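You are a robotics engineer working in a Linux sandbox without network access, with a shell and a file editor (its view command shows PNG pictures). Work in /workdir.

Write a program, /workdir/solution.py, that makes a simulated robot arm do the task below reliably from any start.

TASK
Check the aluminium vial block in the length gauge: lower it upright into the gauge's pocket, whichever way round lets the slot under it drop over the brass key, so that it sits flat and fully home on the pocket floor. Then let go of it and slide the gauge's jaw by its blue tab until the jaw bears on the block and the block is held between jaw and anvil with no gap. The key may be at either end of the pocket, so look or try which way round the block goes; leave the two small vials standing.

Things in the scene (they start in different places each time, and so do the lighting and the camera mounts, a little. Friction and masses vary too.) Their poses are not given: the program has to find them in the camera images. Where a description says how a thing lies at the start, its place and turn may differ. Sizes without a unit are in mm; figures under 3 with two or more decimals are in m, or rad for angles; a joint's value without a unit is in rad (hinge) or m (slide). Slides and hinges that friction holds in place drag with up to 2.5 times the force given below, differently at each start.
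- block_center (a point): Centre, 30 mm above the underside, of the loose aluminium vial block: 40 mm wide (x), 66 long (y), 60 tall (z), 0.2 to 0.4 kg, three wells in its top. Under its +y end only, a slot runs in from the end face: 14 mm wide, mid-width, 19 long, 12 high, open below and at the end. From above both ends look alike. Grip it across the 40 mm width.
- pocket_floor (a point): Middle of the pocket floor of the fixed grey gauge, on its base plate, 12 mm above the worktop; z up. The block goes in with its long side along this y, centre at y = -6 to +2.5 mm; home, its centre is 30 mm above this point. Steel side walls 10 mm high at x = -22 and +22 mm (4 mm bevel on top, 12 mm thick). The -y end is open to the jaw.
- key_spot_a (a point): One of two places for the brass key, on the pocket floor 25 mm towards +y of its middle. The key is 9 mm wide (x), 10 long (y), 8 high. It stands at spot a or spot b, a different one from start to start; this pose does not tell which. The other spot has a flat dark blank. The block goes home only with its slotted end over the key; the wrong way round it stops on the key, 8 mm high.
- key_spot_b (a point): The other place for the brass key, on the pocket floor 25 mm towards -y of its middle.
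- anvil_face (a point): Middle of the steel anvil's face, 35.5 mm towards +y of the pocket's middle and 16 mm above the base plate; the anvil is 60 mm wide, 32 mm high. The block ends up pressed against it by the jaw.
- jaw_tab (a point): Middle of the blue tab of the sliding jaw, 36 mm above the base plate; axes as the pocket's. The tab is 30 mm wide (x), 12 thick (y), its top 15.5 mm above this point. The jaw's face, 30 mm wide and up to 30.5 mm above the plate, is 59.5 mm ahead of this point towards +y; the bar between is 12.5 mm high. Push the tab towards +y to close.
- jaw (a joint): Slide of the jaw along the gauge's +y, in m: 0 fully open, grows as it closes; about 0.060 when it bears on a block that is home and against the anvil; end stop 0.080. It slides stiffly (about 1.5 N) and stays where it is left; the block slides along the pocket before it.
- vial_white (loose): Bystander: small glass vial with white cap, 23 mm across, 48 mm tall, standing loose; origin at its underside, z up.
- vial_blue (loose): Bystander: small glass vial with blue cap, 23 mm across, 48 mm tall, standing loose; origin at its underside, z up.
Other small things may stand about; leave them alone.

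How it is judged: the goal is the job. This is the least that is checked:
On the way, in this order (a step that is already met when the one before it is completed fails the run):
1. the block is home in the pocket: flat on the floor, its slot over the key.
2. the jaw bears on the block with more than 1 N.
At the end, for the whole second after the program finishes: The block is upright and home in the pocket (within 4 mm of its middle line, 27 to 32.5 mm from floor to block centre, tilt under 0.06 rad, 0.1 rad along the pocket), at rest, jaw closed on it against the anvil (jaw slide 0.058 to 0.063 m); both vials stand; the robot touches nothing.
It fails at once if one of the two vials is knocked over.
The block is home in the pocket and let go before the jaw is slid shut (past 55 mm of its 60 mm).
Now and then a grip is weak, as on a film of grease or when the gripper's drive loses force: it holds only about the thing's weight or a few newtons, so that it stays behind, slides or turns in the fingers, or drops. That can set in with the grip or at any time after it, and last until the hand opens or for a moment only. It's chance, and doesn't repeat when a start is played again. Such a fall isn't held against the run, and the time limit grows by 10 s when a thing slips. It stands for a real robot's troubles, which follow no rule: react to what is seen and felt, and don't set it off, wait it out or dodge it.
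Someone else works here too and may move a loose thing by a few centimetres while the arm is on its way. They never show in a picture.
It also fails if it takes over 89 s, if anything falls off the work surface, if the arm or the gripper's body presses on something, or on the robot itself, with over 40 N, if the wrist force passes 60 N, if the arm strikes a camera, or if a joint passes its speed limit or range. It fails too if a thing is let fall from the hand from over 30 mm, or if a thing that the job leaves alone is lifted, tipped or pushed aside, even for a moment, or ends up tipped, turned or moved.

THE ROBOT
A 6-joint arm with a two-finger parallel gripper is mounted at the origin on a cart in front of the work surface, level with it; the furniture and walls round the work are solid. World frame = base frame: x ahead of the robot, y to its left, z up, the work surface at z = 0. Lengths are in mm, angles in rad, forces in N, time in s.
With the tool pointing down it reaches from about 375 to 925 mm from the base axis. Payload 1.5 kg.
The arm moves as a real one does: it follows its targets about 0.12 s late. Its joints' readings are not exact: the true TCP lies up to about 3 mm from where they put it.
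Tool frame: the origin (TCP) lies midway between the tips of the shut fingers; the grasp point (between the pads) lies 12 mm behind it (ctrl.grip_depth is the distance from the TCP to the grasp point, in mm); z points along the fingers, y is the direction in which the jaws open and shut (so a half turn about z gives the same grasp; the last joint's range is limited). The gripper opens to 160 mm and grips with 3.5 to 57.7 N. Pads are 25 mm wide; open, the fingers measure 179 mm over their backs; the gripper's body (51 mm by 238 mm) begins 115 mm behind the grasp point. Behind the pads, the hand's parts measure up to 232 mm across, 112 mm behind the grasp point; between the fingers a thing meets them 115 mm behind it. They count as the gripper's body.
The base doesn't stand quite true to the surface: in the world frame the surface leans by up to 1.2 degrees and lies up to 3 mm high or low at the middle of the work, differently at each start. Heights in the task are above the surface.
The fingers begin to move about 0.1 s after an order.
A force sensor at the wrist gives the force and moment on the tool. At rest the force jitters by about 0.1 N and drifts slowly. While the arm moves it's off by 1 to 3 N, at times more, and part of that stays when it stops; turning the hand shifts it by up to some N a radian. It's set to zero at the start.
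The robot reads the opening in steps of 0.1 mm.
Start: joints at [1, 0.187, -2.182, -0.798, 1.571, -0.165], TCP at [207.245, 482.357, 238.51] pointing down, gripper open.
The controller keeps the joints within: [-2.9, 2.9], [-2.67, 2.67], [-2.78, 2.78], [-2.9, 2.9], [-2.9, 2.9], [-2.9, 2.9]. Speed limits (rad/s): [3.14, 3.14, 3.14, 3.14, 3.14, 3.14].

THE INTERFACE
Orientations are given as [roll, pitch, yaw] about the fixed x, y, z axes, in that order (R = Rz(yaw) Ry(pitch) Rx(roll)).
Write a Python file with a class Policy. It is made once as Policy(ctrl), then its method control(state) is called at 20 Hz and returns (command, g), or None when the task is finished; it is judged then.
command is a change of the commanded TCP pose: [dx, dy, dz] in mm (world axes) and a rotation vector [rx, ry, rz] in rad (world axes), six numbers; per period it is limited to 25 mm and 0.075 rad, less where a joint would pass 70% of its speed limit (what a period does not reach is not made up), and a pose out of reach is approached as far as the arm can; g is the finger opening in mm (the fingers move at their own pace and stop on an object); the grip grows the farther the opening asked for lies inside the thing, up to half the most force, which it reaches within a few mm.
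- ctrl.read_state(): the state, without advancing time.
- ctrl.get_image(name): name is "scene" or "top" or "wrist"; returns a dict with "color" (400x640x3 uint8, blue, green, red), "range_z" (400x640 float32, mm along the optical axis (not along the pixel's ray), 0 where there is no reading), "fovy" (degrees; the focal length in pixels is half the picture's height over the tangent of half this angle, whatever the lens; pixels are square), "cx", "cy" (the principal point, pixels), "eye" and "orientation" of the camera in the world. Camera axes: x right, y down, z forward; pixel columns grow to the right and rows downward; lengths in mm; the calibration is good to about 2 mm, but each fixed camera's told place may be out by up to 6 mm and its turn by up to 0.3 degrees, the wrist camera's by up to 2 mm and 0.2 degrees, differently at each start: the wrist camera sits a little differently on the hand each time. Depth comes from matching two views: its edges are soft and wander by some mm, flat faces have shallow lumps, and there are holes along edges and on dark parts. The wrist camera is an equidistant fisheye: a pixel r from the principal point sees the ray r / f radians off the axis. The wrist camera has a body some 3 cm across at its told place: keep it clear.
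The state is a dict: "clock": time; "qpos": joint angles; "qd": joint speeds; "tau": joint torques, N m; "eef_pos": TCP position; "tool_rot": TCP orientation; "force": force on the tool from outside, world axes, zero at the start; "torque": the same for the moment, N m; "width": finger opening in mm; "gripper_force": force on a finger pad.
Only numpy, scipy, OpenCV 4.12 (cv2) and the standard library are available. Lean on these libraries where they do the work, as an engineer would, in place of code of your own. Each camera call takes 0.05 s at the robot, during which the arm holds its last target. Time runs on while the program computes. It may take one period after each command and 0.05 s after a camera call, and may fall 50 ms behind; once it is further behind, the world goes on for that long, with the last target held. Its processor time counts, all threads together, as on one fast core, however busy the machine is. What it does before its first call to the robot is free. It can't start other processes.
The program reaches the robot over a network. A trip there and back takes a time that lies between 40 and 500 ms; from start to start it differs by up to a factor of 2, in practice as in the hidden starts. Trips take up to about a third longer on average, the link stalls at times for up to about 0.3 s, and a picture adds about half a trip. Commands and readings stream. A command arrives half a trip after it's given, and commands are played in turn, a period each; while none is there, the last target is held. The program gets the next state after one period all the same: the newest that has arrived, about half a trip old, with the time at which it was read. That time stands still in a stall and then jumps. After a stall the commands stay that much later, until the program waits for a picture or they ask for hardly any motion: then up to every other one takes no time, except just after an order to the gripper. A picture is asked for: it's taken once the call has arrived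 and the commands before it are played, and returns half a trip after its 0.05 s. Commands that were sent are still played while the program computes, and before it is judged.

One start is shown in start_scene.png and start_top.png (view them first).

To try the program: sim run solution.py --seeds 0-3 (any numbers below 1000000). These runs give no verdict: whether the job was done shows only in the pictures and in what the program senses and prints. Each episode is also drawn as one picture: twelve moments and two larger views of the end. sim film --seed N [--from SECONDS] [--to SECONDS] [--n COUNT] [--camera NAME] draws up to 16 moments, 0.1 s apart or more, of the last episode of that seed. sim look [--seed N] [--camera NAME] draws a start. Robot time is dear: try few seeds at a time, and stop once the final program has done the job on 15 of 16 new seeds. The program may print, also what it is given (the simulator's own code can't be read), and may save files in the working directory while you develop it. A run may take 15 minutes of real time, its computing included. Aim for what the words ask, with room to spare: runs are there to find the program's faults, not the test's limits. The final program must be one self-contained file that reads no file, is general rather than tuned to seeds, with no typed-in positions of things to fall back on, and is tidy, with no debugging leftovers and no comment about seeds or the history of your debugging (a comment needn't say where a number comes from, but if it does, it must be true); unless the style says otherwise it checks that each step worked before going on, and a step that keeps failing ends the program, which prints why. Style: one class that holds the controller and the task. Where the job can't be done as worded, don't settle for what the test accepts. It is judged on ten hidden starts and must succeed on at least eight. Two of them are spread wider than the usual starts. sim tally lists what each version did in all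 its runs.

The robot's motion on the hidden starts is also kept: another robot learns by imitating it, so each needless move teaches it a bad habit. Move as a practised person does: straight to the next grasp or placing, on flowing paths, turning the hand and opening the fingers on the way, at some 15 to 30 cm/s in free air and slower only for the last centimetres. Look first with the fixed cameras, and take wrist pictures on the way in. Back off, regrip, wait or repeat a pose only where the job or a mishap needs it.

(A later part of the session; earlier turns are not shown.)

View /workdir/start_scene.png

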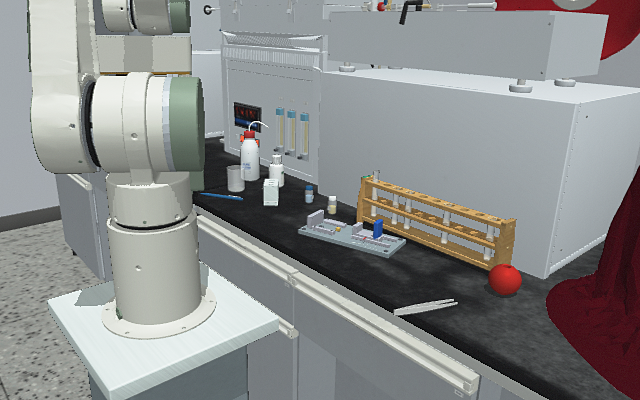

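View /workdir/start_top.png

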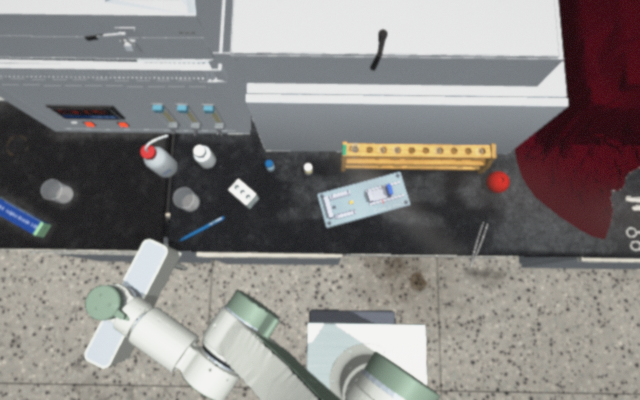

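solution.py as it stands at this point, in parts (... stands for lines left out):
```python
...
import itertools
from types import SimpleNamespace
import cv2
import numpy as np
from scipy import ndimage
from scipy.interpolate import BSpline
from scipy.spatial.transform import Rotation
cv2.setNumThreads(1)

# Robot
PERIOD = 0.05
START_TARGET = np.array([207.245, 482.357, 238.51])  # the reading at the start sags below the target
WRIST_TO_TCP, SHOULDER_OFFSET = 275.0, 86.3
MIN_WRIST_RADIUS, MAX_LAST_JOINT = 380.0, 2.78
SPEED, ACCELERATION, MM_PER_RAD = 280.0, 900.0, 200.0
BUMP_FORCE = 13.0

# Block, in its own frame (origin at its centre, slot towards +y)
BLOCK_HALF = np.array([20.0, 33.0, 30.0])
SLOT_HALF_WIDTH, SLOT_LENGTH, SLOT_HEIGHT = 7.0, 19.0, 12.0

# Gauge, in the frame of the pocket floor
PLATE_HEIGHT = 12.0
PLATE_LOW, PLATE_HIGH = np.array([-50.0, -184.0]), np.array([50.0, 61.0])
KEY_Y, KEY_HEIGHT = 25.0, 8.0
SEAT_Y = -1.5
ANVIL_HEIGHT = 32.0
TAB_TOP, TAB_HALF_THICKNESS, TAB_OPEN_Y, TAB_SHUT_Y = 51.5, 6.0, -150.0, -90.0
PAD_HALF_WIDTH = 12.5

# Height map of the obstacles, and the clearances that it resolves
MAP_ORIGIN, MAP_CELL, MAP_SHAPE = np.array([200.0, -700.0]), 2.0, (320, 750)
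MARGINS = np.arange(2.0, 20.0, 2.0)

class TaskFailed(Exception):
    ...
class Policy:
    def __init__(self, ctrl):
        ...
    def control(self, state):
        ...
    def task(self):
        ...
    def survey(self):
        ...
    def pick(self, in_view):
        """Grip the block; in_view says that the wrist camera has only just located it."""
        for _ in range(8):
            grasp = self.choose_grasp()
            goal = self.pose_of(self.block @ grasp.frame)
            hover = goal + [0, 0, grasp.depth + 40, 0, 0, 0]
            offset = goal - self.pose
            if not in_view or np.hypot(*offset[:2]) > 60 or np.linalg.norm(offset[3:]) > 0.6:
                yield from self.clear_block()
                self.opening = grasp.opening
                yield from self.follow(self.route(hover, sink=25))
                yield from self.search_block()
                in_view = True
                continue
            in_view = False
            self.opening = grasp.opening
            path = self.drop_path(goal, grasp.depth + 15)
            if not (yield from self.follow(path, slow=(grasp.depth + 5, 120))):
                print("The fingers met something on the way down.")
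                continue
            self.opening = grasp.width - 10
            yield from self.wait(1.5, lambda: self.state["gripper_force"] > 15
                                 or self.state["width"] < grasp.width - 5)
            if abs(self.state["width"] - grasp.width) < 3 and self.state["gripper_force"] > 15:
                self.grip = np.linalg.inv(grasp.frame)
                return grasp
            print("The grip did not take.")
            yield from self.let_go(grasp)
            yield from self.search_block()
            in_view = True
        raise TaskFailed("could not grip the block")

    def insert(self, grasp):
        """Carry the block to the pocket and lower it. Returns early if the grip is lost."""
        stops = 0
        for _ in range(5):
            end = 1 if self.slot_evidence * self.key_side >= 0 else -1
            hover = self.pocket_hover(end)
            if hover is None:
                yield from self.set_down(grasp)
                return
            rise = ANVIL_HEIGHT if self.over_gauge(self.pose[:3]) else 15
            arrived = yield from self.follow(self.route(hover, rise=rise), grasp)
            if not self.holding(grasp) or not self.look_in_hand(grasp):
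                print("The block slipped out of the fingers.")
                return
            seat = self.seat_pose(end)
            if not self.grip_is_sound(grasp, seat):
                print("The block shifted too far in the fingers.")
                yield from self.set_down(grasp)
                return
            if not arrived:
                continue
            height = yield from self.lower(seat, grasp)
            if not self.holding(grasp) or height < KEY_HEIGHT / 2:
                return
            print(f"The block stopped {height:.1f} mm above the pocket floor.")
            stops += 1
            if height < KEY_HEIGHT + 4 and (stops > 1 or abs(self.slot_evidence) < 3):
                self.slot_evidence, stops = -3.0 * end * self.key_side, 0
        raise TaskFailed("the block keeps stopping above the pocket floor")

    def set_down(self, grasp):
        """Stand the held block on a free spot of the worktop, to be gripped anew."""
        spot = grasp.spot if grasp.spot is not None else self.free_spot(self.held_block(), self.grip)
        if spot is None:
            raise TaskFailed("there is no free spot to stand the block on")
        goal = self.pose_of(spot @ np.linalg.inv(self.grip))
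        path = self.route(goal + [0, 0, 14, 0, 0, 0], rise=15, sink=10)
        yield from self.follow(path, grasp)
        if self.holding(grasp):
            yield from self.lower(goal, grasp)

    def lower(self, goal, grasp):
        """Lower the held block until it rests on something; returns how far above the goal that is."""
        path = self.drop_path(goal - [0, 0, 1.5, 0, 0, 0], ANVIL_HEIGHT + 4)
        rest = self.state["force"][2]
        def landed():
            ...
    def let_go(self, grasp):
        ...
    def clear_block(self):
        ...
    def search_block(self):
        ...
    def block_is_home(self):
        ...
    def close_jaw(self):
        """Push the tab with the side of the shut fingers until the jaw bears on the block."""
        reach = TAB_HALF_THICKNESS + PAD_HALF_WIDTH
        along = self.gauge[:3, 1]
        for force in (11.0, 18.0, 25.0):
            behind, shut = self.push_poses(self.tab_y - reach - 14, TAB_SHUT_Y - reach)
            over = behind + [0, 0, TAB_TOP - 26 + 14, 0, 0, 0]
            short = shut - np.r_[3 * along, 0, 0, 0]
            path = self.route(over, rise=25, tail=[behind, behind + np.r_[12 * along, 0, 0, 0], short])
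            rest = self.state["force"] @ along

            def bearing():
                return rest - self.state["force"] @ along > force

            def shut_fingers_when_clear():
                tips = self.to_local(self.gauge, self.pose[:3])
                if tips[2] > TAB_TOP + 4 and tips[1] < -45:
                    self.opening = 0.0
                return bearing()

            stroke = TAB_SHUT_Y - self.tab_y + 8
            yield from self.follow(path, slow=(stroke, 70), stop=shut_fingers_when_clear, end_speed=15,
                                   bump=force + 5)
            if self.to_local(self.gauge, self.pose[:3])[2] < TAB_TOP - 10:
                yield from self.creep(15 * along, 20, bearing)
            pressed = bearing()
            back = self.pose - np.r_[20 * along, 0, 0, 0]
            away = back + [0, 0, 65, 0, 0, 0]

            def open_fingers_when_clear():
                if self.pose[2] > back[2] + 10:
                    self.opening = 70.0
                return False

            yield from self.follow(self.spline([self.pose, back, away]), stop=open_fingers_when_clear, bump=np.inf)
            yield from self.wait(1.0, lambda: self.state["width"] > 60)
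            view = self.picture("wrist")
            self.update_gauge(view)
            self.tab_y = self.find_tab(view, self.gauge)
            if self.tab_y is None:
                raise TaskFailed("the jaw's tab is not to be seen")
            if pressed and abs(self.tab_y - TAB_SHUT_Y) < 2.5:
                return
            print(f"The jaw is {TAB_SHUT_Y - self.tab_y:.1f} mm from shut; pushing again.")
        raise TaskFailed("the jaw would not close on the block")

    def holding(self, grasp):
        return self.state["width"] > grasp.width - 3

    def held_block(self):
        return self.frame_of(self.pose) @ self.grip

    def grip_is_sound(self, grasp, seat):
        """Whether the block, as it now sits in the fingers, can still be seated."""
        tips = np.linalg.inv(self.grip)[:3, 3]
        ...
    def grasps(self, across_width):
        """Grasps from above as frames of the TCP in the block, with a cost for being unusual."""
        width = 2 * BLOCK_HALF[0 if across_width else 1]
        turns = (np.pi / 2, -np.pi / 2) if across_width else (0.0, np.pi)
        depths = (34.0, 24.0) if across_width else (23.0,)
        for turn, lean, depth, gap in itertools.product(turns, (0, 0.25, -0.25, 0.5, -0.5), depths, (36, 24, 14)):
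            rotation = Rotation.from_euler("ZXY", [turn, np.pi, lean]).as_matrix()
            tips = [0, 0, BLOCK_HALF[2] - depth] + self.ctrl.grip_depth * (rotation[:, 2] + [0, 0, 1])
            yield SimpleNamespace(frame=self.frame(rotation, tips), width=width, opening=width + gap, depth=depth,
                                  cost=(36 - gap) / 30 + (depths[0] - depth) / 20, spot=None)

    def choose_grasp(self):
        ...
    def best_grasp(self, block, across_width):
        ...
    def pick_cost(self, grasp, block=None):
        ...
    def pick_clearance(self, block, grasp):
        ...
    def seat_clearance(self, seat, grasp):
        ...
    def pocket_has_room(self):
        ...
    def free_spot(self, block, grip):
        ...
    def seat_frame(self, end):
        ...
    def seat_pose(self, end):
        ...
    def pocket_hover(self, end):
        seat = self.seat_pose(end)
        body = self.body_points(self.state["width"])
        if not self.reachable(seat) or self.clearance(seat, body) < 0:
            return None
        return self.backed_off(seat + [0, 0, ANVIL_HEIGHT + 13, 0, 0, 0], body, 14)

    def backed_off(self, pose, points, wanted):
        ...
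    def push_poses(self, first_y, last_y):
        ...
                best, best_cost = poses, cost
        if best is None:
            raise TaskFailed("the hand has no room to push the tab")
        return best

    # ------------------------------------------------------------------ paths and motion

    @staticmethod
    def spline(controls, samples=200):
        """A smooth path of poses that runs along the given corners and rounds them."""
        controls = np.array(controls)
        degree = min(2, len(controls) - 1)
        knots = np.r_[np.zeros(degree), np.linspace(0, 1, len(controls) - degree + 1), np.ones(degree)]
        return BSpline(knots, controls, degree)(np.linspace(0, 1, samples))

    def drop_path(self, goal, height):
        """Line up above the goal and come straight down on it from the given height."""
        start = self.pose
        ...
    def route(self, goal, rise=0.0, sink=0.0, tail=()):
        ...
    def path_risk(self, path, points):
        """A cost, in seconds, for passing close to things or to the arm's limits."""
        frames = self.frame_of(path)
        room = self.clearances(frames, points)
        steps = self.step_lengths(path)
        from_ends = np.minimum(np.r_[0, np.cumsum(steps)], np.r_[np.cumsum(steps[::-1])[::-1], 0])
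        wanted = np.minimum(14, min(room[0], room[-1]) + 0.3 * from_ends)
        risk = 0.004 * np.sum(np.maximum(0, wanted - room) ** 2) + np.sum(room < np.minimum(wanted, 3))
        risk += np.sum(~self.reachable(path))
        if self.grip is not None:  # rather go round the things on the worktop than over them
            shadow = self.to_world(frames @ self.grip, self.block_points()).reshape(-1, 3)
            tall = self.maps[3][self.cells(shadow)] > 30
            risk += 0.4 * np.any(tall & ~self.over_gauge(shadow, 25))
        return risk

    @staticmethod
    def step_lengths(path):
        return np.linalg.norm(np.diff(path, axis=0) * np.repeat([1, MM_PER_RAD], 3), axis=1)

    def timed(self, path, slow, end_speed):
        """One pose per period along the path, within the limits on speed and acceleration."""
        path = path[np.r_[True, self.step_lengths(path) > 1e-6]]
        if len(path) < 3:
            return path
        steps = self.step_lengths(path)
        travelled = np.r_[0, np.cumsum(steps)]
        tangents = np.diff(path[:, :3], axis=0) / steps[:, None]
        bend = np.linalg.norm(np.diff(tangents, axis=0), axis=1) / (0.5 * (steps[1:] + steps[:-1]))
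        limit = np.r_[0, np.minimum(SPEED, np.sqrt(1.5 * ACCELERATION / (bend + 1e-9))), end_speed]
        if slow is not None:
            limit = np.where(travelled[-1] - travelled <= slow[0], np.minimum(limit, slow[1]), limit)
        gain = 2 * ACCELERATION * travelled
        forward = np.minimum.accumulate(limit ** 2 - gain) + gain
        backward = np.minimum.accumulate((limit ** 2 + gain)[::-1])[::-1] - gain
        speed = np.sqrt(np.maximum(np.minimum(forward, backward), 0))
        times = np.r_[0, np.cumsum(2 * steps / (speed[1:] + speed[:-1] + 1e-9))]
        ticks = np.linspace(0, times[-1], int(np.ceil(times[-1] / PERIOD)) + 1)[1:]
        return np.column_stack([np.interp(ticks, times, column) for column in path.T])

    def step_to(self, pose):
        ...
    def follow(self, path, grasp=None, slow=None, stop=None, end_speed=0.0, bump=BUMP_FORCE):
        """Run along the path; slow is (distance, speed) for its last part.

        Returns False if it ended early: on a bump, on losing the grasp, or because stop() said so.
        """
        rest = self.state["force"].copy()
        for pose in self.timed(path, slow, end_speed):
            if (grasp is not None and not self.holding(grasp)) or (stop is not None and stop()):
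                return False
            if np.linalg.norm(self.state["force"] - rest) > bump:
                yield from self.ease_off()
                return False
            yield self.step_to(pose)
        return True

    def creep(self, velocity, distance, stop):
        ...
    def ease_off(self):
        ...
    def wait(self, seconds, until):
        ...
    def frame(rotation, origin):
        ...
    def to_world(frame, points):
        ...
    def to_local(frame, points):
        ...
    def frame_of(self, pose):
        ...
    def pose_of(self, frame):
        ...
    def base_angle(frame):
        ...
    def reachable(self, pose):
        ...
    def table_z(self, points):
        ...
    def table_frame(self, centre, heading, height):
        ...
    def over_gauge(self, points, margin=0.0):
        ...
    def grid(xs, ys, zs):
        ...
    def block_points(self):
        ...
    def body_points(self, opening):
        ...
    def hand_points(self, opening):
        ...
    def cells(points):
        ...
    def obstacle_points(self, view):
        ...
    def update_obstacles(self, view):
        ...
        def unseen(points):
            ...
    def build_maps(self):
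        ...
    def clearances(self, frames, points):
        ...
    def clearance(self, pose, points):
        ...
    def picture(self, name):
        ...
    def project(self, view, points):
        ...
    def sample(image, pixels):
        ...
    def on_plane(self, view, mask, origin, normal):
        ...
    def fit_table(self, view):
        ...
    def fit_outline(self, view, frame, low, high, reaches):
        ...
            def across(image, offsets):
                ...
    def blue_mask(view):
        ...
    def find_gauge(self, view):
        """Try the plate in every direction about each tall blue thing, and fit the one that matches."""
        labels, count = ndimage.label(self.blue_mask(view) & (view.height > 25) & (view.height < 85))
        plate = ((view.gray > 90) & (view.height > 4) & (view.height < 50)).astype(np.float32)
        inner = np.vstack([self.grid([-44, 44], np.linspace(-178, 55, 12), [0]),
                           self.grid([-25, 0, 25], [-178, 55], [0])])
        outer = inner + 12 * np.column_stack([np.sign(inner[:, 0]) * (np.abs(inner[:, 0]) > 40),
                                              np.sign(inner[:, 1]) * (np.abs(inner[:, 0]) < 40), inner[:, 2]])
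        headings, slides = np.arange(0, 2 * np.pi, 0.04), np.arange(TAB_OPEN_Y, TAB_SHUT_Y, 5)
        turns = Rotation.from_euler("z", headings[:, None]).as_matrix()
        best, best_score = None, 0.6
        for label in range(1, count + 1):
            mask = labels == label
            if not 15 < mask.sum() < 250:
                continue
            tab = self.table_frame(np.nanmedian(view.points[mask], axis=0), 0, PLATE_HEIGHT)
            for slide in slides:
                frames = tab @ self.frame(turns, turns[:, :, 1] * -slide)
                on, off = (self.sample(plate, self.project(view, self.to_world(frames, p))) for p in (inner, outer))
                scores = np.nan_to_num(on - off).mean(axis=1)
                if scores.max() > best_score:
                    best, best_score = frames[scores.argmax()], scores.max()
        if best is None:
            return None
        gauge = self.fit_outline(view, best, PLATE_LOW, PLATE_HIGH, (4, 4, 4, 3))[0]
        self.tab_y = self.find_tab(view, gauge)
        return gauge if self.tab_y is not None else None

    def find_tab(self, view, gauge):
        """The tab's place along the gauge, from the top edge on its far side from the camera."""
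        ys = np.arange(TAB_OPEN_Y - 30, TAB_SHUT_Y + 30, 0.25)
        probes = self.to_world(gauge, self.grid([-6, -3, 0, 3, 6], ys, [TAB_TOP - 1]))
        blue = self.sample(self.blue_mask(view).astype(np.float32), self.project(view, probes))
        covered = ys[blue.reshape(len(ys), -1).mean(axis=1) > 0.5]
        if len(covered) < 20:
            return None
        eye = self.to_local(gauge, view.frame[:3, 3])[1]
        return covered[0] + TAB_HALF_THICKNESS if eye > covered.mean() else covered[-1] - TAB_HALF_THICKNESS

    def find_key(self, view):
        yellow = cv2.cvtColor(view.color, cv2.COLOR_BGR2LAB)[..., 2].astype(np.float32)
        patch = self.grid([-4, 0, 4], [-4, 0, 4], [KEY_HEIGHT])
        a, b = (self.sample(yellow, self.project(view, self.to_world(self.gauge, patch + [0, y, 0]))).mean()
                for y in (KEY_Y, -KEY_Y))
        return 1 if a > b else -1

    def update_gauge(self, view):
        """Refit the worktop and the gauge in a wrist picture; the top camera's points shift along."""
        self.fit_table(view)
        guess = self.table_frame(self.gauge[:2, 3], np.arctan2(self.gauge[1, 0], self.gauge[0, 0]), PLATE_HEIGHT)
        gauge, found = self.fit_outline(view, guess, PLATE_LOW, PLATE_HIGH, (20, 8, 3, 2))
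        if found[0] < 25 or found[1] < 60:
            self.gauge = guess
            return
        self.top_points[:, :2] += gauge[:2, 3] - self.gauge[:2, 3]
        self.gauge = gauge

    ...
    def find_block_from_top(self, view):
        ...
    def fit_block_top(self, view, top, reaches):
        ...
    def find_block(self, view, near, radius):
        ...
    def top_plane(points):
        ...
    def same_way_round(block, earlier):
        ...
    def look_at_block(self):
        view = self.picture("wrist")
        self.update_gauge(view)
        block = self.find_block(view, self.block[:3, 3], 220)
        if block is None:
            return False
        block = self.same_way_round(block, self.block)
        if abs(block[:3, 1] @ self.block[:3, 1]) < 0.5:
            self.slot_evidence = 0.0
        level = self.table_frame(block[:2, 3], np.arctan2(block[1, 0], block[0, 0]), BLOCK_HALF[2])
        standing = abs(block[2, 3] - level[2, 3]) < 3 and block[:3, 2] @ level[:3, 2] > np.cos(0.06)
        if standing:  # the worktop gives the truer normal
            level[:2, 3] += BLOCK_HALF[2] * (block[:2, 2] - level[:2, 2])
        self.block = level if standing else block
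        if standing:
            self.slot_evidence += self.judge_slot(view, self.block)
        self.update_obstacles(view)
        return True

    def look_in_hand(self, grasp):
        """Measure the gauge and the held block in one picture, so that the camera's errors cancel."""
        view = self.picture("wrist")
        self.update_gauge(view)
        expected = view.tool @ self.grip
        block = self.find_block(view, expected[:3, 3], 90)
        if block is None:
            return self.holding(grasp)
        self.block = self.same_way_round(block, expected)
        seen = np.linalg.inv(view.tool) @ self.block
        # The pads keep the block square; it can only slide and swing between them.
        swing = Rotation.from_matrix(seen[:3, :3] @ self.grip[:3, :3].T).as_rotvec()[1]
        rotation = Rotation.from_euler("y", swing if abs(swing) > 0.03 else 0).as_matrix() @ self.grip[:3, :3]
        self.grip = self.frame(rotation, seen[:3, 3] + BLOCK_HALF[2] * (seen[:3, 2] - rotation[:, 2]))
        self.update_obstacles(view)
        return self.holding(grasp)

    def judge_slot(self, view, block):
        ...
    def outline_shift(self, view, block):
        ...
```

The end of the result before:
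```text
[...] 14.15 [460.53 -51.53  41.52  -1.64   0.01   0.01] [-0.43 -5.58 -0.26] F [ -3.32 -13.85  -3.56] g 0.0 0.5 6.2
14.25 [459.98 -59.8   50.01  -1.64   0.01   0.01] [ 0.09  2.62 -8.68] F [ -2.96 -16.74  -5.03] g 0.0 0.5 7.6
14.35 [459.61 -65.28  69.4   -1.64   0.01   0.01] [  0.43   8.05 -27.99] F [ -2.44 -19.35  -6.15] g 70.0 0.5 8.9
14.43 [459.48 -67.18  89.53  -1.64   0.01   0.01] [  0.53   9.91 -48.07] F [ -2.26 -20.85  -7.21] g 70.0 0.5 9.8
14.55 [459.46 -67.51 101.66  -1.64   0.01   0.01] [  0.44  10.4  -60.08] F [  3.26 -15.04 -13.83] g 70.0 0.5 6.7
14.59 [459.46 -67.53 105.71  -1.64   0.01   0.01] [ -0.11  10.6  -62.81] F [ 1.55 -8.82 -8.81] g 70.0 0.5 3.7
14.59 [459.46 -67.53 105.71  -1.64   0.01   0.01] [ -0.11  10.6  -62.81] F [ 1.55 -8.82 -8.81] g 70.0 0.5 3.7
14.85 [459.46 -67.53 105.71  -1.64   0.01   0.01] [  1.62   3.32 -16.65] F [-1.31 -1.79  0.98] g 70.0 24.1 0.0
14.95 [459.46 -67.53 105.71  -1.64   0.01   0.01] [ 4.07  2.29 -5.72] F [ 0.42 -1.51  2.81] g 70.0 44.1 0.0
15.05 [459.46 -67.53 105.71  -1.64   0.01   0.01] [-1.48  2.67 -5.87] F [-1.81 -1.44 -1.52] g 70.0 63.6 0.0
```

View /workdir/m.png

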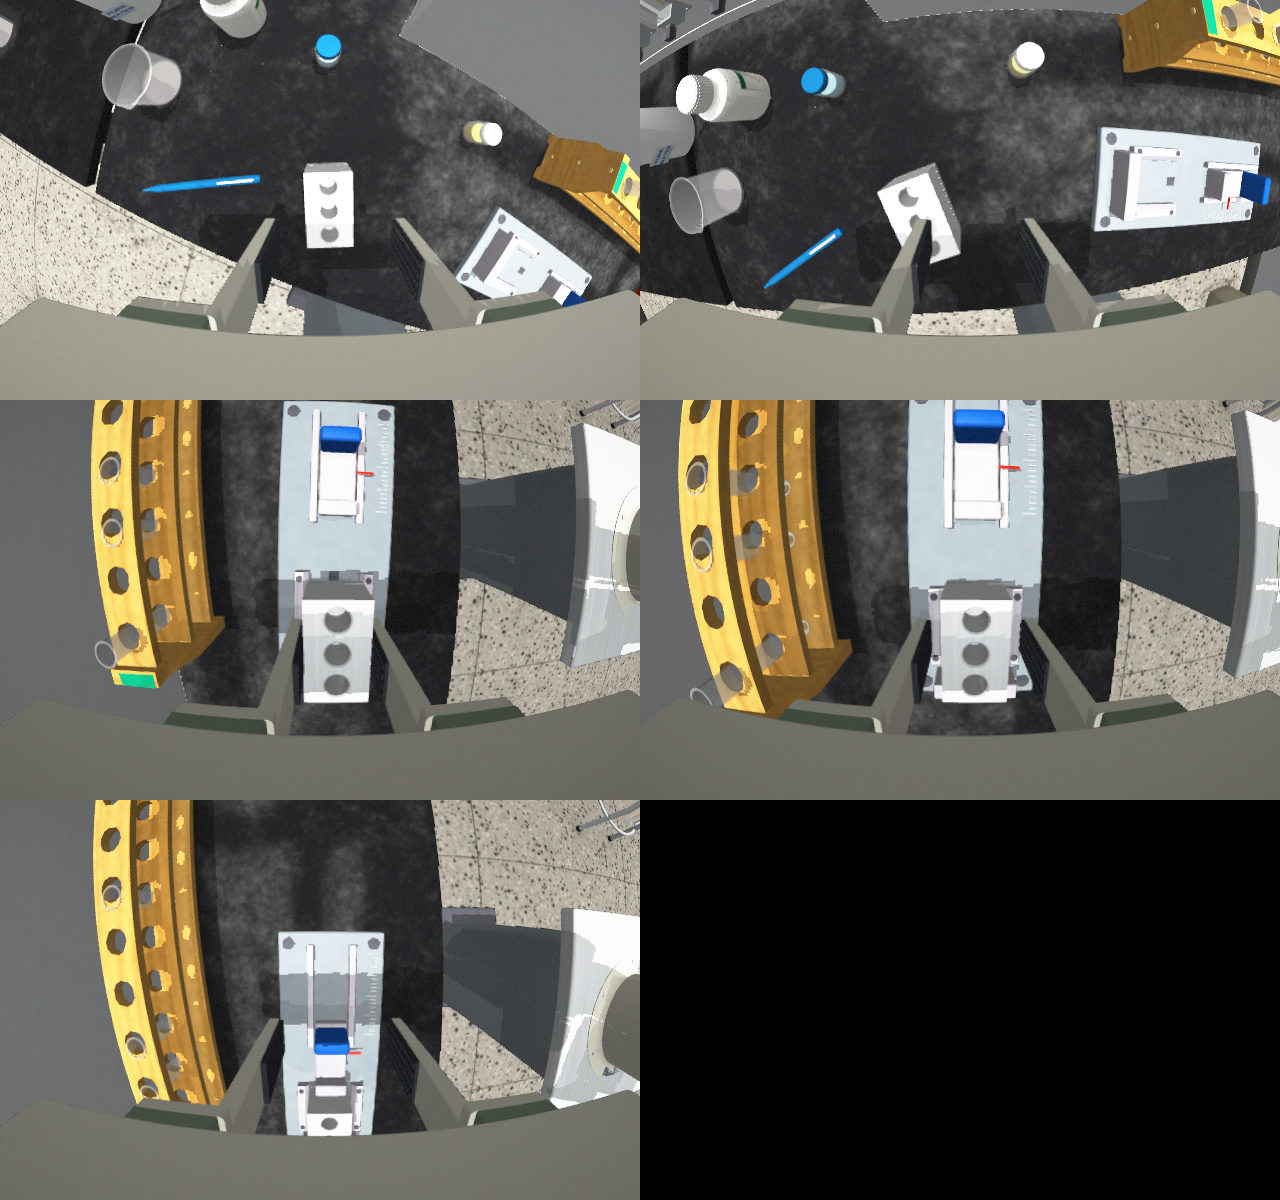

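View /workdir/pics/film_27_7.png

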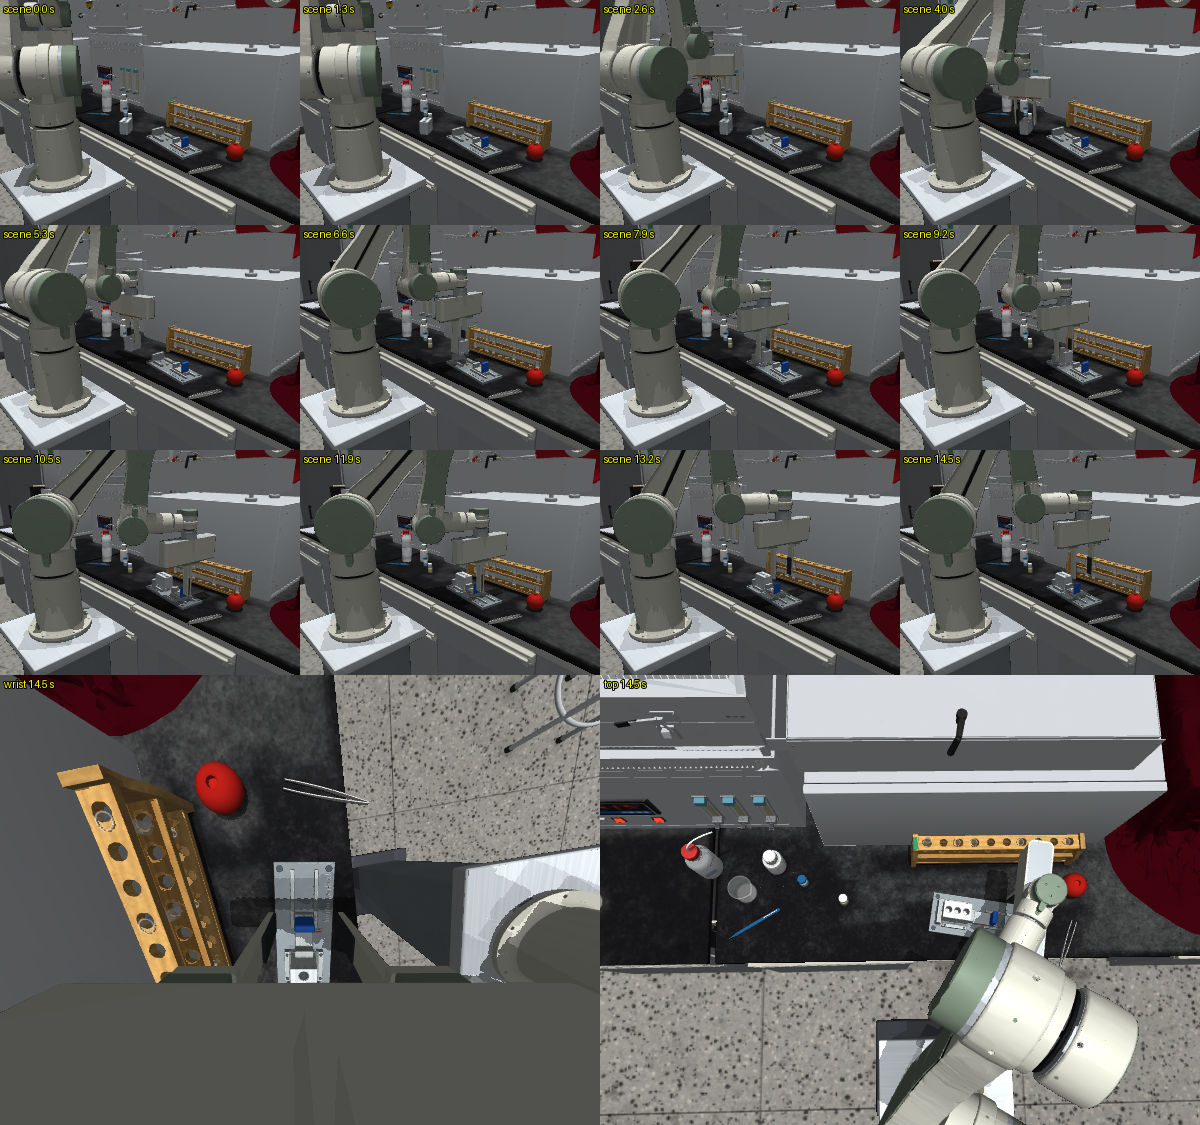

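```bash
cd /workdir; cat > ed.py <<'E'
class Ed:
    def __enter__(s): s.t=open('/workdir/solution.py').read(); return s
    def r(s,a,b):
        assert s.t.count(a)==1,(s.t.count(a),a); s.t=s.t.replace(a,b)
    def f(s,name,new):
        import re
        m=re.search(r'(    @staticmethod\n)?    def %s\(.*?\n(?=\n    (def|@|#)|\Z)'%name,s.t,re.S); assert m,name
        s.t=s.t[:m.start()]+new.strip('\n')+'\n'+s.t[m.end():]
    def __exit__(s,e,*a):
        if e is None:
            open('/workdir/solution.py','w').write(s.t); open('/workdir/dev.py','w').write(s.t+open('/workdir/wrap.txt').read())
E
python3 - <<'E'
from ed import Ed
with Ed() as e:
    e.r("280.0, 900.0, 200.0","270.0, 750.0, 195.0")
    e.r("BUMP_FORCE = 13.0","BUMP_FORCE, FIRM_GRIP = 13.0, 15.0\nMAX_LEAD = 4.0  # how far the target may run ahead of the hand where it may land; about 11 N per mm")
    e.r("ANVIL_HEIGHT = 32.0","WALL_HEIGHT, ANVIL_HEIGHT = 10.0, 32.0")
    e.r("TAB_TOP, TAB_HALF_THICKNESS, TAB_OPEN_Y, TAB_SHUT_Y = 51.5, 6.0, -150.0, -90.0","TAB_FOOT, TAB_TOP, TAB_HALF_THICKNESS = 12.5, 51.5, 6.0\nTAB_OPEN_Y, TAB_SHUT_Y = -150.0, -90.0")
    e.r("SEAT_Y = -1.5","SEAT_Y = -1.75")
    e.r('''lambda: self.state["gripper_force"] > 15
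                                 or self.state["width"] < grasp.width - 5)
            if abs(self.state["width"] - grasp.width) < 3 and self.state["gripper_force"] > 15:''','''lambda: self.firm() or not self.holding(grasp))
            if self.firm() and abs(self.state["width"] - grasp.width) < 3:''')
    e.f("insert",'''
    def insert(self, grasp):
        """Carry the block to the pocket and lower it. Ends with the block resting somewhere, or lost."""
        stops = 0

        def grip_failing():
            return not self.firm() and not self.over_gauge(self.pose[:3], 20)

        for _ in range(6):
            end = 1 if self.slot_evidence * self.key_side >= 0 else -1
            hover = self.pocket_hover(end)
            if hover is None:
                print("With this grip the hand has no room at the pocket.")
                break
            rise = ANVIL_HEIGHT if self.over_gauge(self.pose[:3]) else 15
            arrived = yield from self.follow(self.route(hover, rise=rise), grasp, stop=grip_failing)
            if self.holding(grasp) and grip_failing():
                print("The grip has gone weak.")
                break
            seen = self.holding(grasp) and (self.look_in_hand() or self.look_in_hand())
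            if not self.holding(grasp):
                print("The block slipped out of the fingers.")
                return
            seat = self.seat_pose(end)
            if not seen or not self.grip_is_sound(grasp, seat):
                print("The block has shifted too far in the fingers.")
                break
            if not arrived:
                continue
            height = yield from self.lower(seat, grasp, WALL_HEIGHT)
            if not self.holding(grasp) or height < KEY_HEIGHT / 2:
                return
            print(f"The block stopped {height:.1f} mm above the pocket floor.")
            stops += 1
            if height < KEY_HEIGHT + 4 and (stops > 1 or abs(self.slot_evidence) < 3):
                self.slot_evidence, stops = -3.0 * end * self.key_side, 0
        else:
            raise TaskFailed("the block keeps stopping above the pocket floor")
        yield from self.set_down(grasp, doubt=25)
''')
    e.f("set_down",'''
    def set_down(self, grasp, doubt=2):
        """Stand the held block on a free spot of the worktop; it may hang lower than thought by doubt."""
        spot = grasp.spot if grasp.spot is not None else self.free_spot(self.held_block(), self.grip)
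        if spot is None:
            raise TaskFailed("there is no free spot to stand the block on")
        goal = self.pose_of(spot @ np.linalg.inv(self.grip))
        above = goal + [0, 0, doubt + 12, 0, 0, 0]
        if np.hypot(*(goal - self.pose)[:2]) > 5:
            rise = ANVIL_HEIGHT if self.over_gauge(self.pose[:3]) else 15
            rise = max(0, min(rise, goal[2] + 70 - self.pose[2]))
            yield from self.follow(self.route(above, rise=rise, sink=10), grasp)
        if self.holding(grasp):
            yield from self.lower(goal, grasp, doubt)
''')
    e.f("lower",'''
    def lower(self, goal, grasp, first_touch):
        """Lower the held block until it rests on something; returns how far above the goal that is.

        From first_touch above the goal, the target waits for the hand, which bounds the landing force.
        """
        rest = self.state["force"][2]
        entry = goal + [0, 0, first_touch, 0, 0, 0]
        if self.pose[2] > entry[2] + 1:
            path = self.drop_path(entry, ANVIL_HEIGHT + 4 - first_touch)
            if not (yield from self.follow(path, grasp, slow=(20, 70), end_speed=20)):
                return self.state["eef_pos"][2] - goal[2]
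        for _ in range(int(6 / PERIOD)):
            if self.state["force"][2] - rest > 4.5 or not self.holding(grasp) or self.pose[2] < goal[2] - 7:
                break
            floor = min(self.state["eef_pos"][2], entry[2]) - MAX_LEAD
            speed = 20 if self.pose[2] > goal[2] + 0.5 else 4
            drop = np.clip(self.pose[2] - floor, 2 * PERIOD, speed * PERIOD)
            yield self.step_to(self.pose - [0, 0, drop, 0, 0, 0])
        yield from self.ease_off()
        return self.state["eef_pos"][2] - goal[2]
''')
    e.r('''    def held_block(self):''','''    def firm(self):
        return self.state["gripper_force"] > FIRM_GRIP

    def held_block(self):''')
    e.r("def look_in_hand(self, grasp):","def look_in_hand(self):")
    e.r('''        if block is None:
            return self.holding(grasp)
''','''        if block is None:
            return False
''')
    e.r('''        self.update_obstacles(view)
        return self.holding(grasp)''','''        self.update_obstacles(view)
        return True''')
    e.r("depths = (34.0, 24.0) if","depths = (41.0, 33.0, 24.0) if")
    e.r('''            rotation = Rotation.from_euler("ZXY", [turn, np.pi, lean]).as_matrix()
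''','''            if lean and depth > 40:  # the corner of a leaning finger would reach the pocket's wall
                continue
            rotation = Rotation.from_euler("ZXY", [turn, np.pi, lean]).as_matrix()
''')
    e.r("(depths[0] - depth) / 20","(depths[0] - depth) / 25")
    e.r("ANVIL_HEIGHT + 13, 0","ANVIL_HEIGHT + 10, 0")
    e.r('''        steps = self.step_lengths(path)
        from_ends''','''        if self.grip is None:
            beside = np.abs(self.to_local(self.block, self.to_world(frames, points))) - BLOCK_HALF
            room = np.minimum(room, beside.max(axis=2).min(axis=1))
        steps = self.step_lengths(path)
        from_ends''')
    e.r('''        return np.linalg.norm(np.diff(path, axis=0) * np.repeat([1, MM_PER_RAD], 3), axis=1)''','''        """Each step's shift or its turn as a length, whichever takes longer."""
        shift, turn = np.linalg.norm(np.diff(path, axis=0).reshape(-1, 2, 3), axis=2).T
        return np.maximum(shift, MM_PER_RAD * turn)''')
    e.r('''        for pose in self.timed(path, slow, end_speed):
            if (grasp is not None and not self.holding(grasp)) or (stop is not None and stop()):
                return False
            if np.linalg.norm(self.state["force"] - rest) > bump:
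                yield from self.ease_off()
                return False
            yield self.step_to(pose)
''','''        step = np.zeros(6)
        for pose in self.timed(path, slow, end_speed):
            if np.linalg.norm(self.state["force"] - rest) > bump:
                yield from self.ease_off()
                return False
            if (grasp is not None and not self.holding(grasp)) or (stop is not None and stop()):
                if np.hypot(*step[:2]) > 5:  # brake rather than jerk
                    for share in (0.6, 0.3):
                        yield self.step_to(self.pose + share * step)
                return False
            step = pose - self.pose
            yield self.step_to(pose)
''')
    e.r("yield from self.follow(self.spline([self.pose, back, away]), stop=open_fingers_when_clear, bump=np.inf)","""path = self.spline([self.pose, self.pose - np.r_[12 * along, 0, 0, 0], back, away])
            yield from self.follow(path, stop=open_fingers_when_clear, bump=np.inf)""")
    e.r("back = self.pose - np.r_[20 * along","back = self.pose - np.r_[24 * along")
    e.r("path = self.route(over, rise=25, tail","rise = np.clip(BLOCK_HALF[2] + 8 - self.to_local(self.block, self.pose[:3])[2], 0, 50)\n            path = self.route(over, rise=rise, tail")
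    e.f("find_tab",'''
    def find_tab(self, view, gauge):
        """The tab's place along the gauge, from the ends of its blue outline."""
        ys = np.arange(TAB_OPEN_Y - 35, TAB_SHUT_Y + 35, 0.25)
        pixels = self.project(view, self.to_world(gauge, self.grid([-6, -3, 0, 3, 6], ys, [TAB_TOP])))
        blue, _, red = cv2.split(view.color.astype(np.float32))
        blueness = self.sample((blue - red) / (blue + red + 20), pixels).reshape(len(ys), -1).mean(axis=1)
        covered = np.flatnonzero(blueness > 0.25)
        if len(covered) < 20:
            return None
        _, eye_y, eye_z = self.to_local(gauge, view.frame[:3, 3])
        places = []
        for side, index in ((-1, covered[0]), (1, covered[-1])):
            if 4 < index < len(ys) - 5 and np.isfinite(blueness[index + 4 * side]):
                edge = ys[index]
                if side * (eye_y - edge) > 0:  # this face is in view, so the outline is its foot
                    edge = eye_y + (edge - eye_y) * (eye_z - TAB_FOOT) / (eye_z - TAB_TOP)
                places.append(edge - side * TAB_HALF_THICKNESS)
        return np.mean(places) if places else None
''')
    e.r('''        if found[0] < 25 or found[1] < 60:
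            self.gauge = guess
            return
''','''        if found[1] < 60:
            gauge = guess
        elif found[0] < 25:  # neither end of the plate is in view, so go by the tab
            tab_y = self.find_tab(view, gauge)
            if tab_y is not None and abs(tab_y - self.tab_y) < 15:
                gauge[:3, 3] += (tab_y - self.tab_y) * gauge[:3, 1]
''')
    e.r('''    @staticmethod
    def blue_mask(view):
        return cv2.inRange(cv2.cvtColor(view.color, cv2.COLOR_BGR2HSV), (100, 130, 60), (125, 255, 255)) > 0

''','')
    e.r("labels, count = ndimage.label(self.blue_mask(view) &","blue = cv2.inRange(cv2.cvtColor(view.color, cv2.COLOR_BGR2HSV), (100, 130, 60), (125, 255, 255)) > 0\n        labels, count = ndimage.label(blue &")
    w=open('wrap.txt').read().replace("look_in_hand(s,gr)","look_in_hand(s)")
    w+='''    def update_gauge(s,v):
        Base.update_gauge(s,v); f=Base.fit_outline(s,v,s.gauge,PLATE_LOW,PLATE_HIGH,(2,))[1]; t=Base.find_tab(s,v,s.gauge); print('   found',f.round(),'tab',t and round(t,1),end=' ')
'''
    open('wrap.txt','w').write(w)
E
sim run dev.py --seeds 7-8; sim run dev.py --seeds 22-23
```

```text
seed 7: ran (10.67 s, 0.35 s of it while the program computed)
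  peaks (forces smoothed over 0.04 s; joint_speed as a share of its limit): {'wrist_N': 8.96, 'joint_speed': 0.36}
  printed:
       tab -140.44036162356622
       slot -6.9   slot 0.00.9 grasp [396.51 152.38  16.6    0.51   0.02  -0.02] 40.0 76.0 41.0 False room 18.0
       found [ 87. 222.] tab -118.8    slot -8.03.2 look True dB [-3.8   2.37  2.81] dG [-3.49  2.16  1.94] in gauge [-84.59 176.15  18.  ] yaw -0.836 tilt 0.000
    3.2 grasp [392.6  154.76  19.41   0.58   0.02  -0.01] 40.0 76.0 41.0 False room 18.0
       tab -138.81421287708827
       found [  6. 217.] tab -140.5 7.0 inhand True dgrip [-0.95 -0.81  0.19] rot 0.000 dG [1.67 1.7  0.52] ev -14.9
    8.6 lowered 0.1 dF [1.89 2.31 7.52]
       tab -138.05800178772307
       found [ 10. 128.] tab -140.6 9.2 look True dB [ 0.94 -0.18 -0.02] dG [-0.06 -0.96  0.15] in gauge [ 0.95 -0.87 29.86] yaw 0.001 tilt 0.002
    Traceback (most recent call last):
      File "/workdir/dev.py", line 1113, in control
        try: r=Base.control(s,st)
               ~~~~~~~~~~~~^^^^^^
      File "/workdir/dev.py", line 74, in control
        return next(self.steps), self.opening
               ~~~~^^^^^^^^^^^^
      File "/workdir/dev.py", line 100, in task
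        yield from self.close_jaw()
      File "/workdir/dev.py", line 266, in close_jaw
        path = self.route(over, rise=rise, tail=[behind, behind + np.r_[12 * along, 0, 0, 0], short])
      File "/workdir/dev.py", line 476, in route
        controls = [start] + [start + up * rise] * (rise > 0) + middle + [goal + up * sink] * (sink > 0) + [goal]
                             ~~~~~~~~~~~~~~~~~~~~^~~~~~~~~~~~
    TypeError: can't multiply sequence by non-int of type 'numpy.bool'
    
    run 15007 compute [0.46, 0.09, 0.07, 0.08]
seed 8: ran (10.32 s, 0.47 s of it while the program computed)
  peaks (forces smoothed over 0.04 s; joint_speed as a share of its limit): {'wrist_N': 10.13, 'joint_speed': 0.54}; upsets: ['vial_block was moved 16 mm at 2.3 s']
  printed:
       tab -147.25749643250518
       slot -4.7   slot 0.01.0 grasp [392.54 209.01  27.16   0.53  -0.     0.01] 40.0 76.0 33.0 False room 14.0
       found [ 44. 155.] tab -145.7    slot -8.03.2 look True dB [ 8.82 16.21  0.12] dG [-1.31  5.32  0.15] in gauge [-16.95 129.78  18.  ] yaw -1.234 tilt 0.000
    3.2 grasp [401.29 225.21  19.28   0.51  -0.     0.01] 40.0 76.0 41.0 False room 16.0
       found [79. 42.] tab None 6.4 inhand True dgrip [-0.83 -0.98  0.61] rot 0.000 dG [0.   0.   0.27] ev -12.7
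    8.2 lowered -0.3 dF [1.56 2.   5.45]
       found [91. 40.] tab None 8.8 look True dB [ 0.56  0.16 -0.02] dG [0.   0.   0.01] in gauge [ 1.15 -1.69 29.7 ] yaw 0.006 tilt 0.005
    Traceback (most recent call last):
      File "/workdir/dev.py", line 1113, in control
        try: r=Base.control(s,st)
               ~~~~~~~~~~~~^^^^^^
      File "/workdir/dev.py", line 74, in control
        return next(self.steps), self.opening
               ~~~~^^^^^^^^^^^^
      File "/workdir/dev.py", line 100, in task
        yield from self.close_jaw()
      File "/workdir/dev.py", line 266, in close_jaw
        path = self.route(over, rise=rise, tail=[behind, behind + np.r_[12 * along, 0, 0, 0], short])
      File "/workdir/dev.py", line 476, in route
        controls = [start] + [start + up * rise] * (rise > 0) + middle + [goal + up * sink] * (sink > 0) + [goal]
                             ~~~~~~~~~~~~~~~~~~~~^~~~~~~~~~~~
    TypeError: can't multiply sequence by non-int of type 'numpy.bool'
    
    run 49322 compute [0.46, 0.14, 0.09, 0.13]
seed 7 drawn, picture: /workdir/pics/film_29_7.png
seed 8 drawn, picture: /workdir/pics/film_29_8.png
2 run
seed 22: ran (15.84 s, 0.64 s of it while the program computed)
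  peaks (forces smoothed over 0.04 s; joint_speed as a share of its limit): {'wrist_N': 9.36, 'joint_speed': 0.44}
  printed:
       tab -143.6741599172049
       slot -0.2   slot 0.00.8 grasp [423.84 140.09  17.27  -0.15  -0.     0.  ] 40.0 76.0 41.0 False room 18.0
       found [ 75. 134.] tab -139.9    slot 8.03.0 look True dB [-0.07  3.85  0.25] dG [ 1.34  4.47 -0.25] in gauge [-30.62 202.98  18.  ] yaw -1.211 tilt 0.000
    3.0 grasp [423.72 143.95  17.52  -0.26  -0.     0.01] 40.0 76.0 41.0 False room 18.0
    The block slipped out of the fingers.
       found [ 58. 121.] tab None 6.4 look False dB [0. 0. 0.] dG [-0.01 -0.73  0.43] in gauge [-38.88  71.66  90.36] yaw -0.412 tilt 0.001
       found [ 58. 154.] tab None    slot 0.07.2 look True dB [-19.7  106.69 -72.74] dG [0.06 0.09 0.  ] in gauge [-47.26 179.92  18.  ] yaw -1.071 tilt 0.000
    The block is not home yet; taking it again.
    7.2 grasp [409.27 118.64  17.91  -0.4   -0.     0.01] 40.0 76.0 41.0 False room 6.0
       found [ 68. 138.] tab -139.6    slot 8.08.7 look True dB [ 0.43  0.16 -0.09] dG [-0.11  0.63 -0.26] in gauge [-46.69 179.43  18.  ] yaw -1.072 tilt 0.000
    8.7 grasp [409.7  118.81  17.82  -0.4   -0.     0.01] 40.0 76.0 41.0 False room 6.0
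       tab -140.42921820773353
       found [  0. 126.] tab -143.7 12.1 inhand True dgrip [-0.58 -0.07  0.79] rot 0.000 dG [-0.71  3.19  0.14] ev 15.8
    13.9 lowered -0.4 dF [1.92 1.27 6.21]
       found [ 0. 40.] tab -144.7 14.4 look True dB [ 0.84 -0.09 -0.01] dG [ 0.    0.   -0.02] in gauge [ 1.51 -2.31 29.58] yaw -0.004 tilt 0.001
    Traceback (most recent call last):
      File "/workdir/dev.py", line 1113, in control
        try: r=Base.control(s,st)
               ~~~~~~~~~~~~^^^^^^
      File "/workdir/dev.py", line 74, in control
        return next(self.steps), self.opening
               ~~~~^^^^^^^^^^^^
      File "/workdir/dev.py", line 100, in task
        yield from self.close_jaw()
      File "/workdir/dev.py", line 266, in close_jaw
        path = self.route(over, rise=rise, tail=[behind, behind + np.r_[12 * along, 0, 0, 0], short])
      File "/workdir/dev.py", line 476, in route
        controls = [start] + [start + up * rise] * (rise > 0) + middle + [goal + up * sink] * (sink > 0) + [goal]
                             ~~~~~~~~~~~~~~~~~~~~^~~~~~~~~~~~
    TypeError: can't multiply sequence by non-int of type 'numpy.bool'
    
    run 50897 compute [0.43, 0.13, 0.06, 0.21, 0.13, 0.16, 0.08, 0.13]
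seed 23: ran (16.84 s, 0.92 s of it while the program computed)
  peaks (forces smoothed over 0.04 s; joint_speed as a share of its limit): {'wrist_N': 14.2, 'joint_speed': 0.44}; upsets: ['vial_block was moved 27 mm at 2.1 s']
  printed:
       tab -149.92056590606092
       slot 6.4   slot 0.00.7 grasp [561.98 276.44  39.17   2.61  -0.01  -0.01] 66.0 102.0 23.0 True room 18.0
       found [ 45. 286.] tab -150.6    slot 0.03.1 look True dB [20.1  19.05 -0.82] dG [ 0.59  4.52 -1.02] in gauge [ 70.3  268.98  18.  ] yaw -0.320 tilt 0.000
    3.1 grasp [584.51 294.    38.74   2.59  -0.14  -0.22] 66.0 102.0 23.0 True room 18.0
    6.7 lowered 0.8 dF [2.45 1.06 4.77]
       found [ 40. 161.] tab None    slot 0.07.1 look True dB [-0.06  0.2  -0.17] dG [-4.38  1.51  0.74] in gauge [-21.08 246.37  18.  ] yaw -0.324 tilt 0.000
    The block is not home yet; taking it again.
    7.1 grasp [483.03 295.55  20.25   1.02  -0.01  -0.01] 40.0 76.0 41.0 False room 18.0
       found [0. 0.] tab None    slot 8.09.5 look True dB [-1.97 -0.87 -0.48] dG [ 0.    0.   -0.35] in gauge [-22.82 245.07  18.  ] yaw -0.328 tilt 0.000
    9.5 grasp [481.04 294.67  19.77   1.02  -0.01  -0.  ] 40.0 76.0 41.0 False room 18.0
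       found [ 81. 107.] tab None 12.4 inhand True dgrip [ 0.09 -0.27 -0.01] rot 0.000 dG [ 2.82 -1.03  0.6 ] ev 14.4
    14.6 lowered 0.2 dF [1.07 1.41 5.27]
       found [87. 80.] tab None 15.4 look True dB [ 1.26  0.09 -0.01] dG [-0.    0.12  0.22] in gauge [ 1.86 -1.37 29.95] yaw 0.002 tilt 0.002
    Traceback (most recent call last):
      File "/workdir/dev.py", line 1113, in control
        try: r=Base.control(s,st)
               ~~~~~~~~~~~~^^^^^^
      File "/workdir/dev.py", line 74, in control
        return next(self.steps), self.opening
               ~~~~^^^^^^^^^^^^
      File "/workdir/dev.py", line 100, in task
        yield from self.close_jaw()
      File "/workdir/dev.py", line 266, in close_jaw
        path = self.route(over, rise=rise, tail=[behind, behind + np.r_[12 * along, 0, 0, 0], short])
      File "/workdir/dev.py", line 476, in route
        controls = [start] + [start + up * rise] * (rise > 0) + middle + [goal + up * sink] * (sink > 0) + [goal]
                             ~~~~~~~~~~~~~~~~~~~~^~~~~~~~~~~~
    TypeError: can't multiply sequence by non-int of type 'numpy.bool'
    
    run 52998 compute [0.56, 0.2, 0.13, 0.11, 0.13, 0.07, 0.09]
seed 22 drawn, picture: /workdir/pics/film_31_22.png
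seed 23 drawn, picture: /workdir/pics/film_31_23.png
2 run
```

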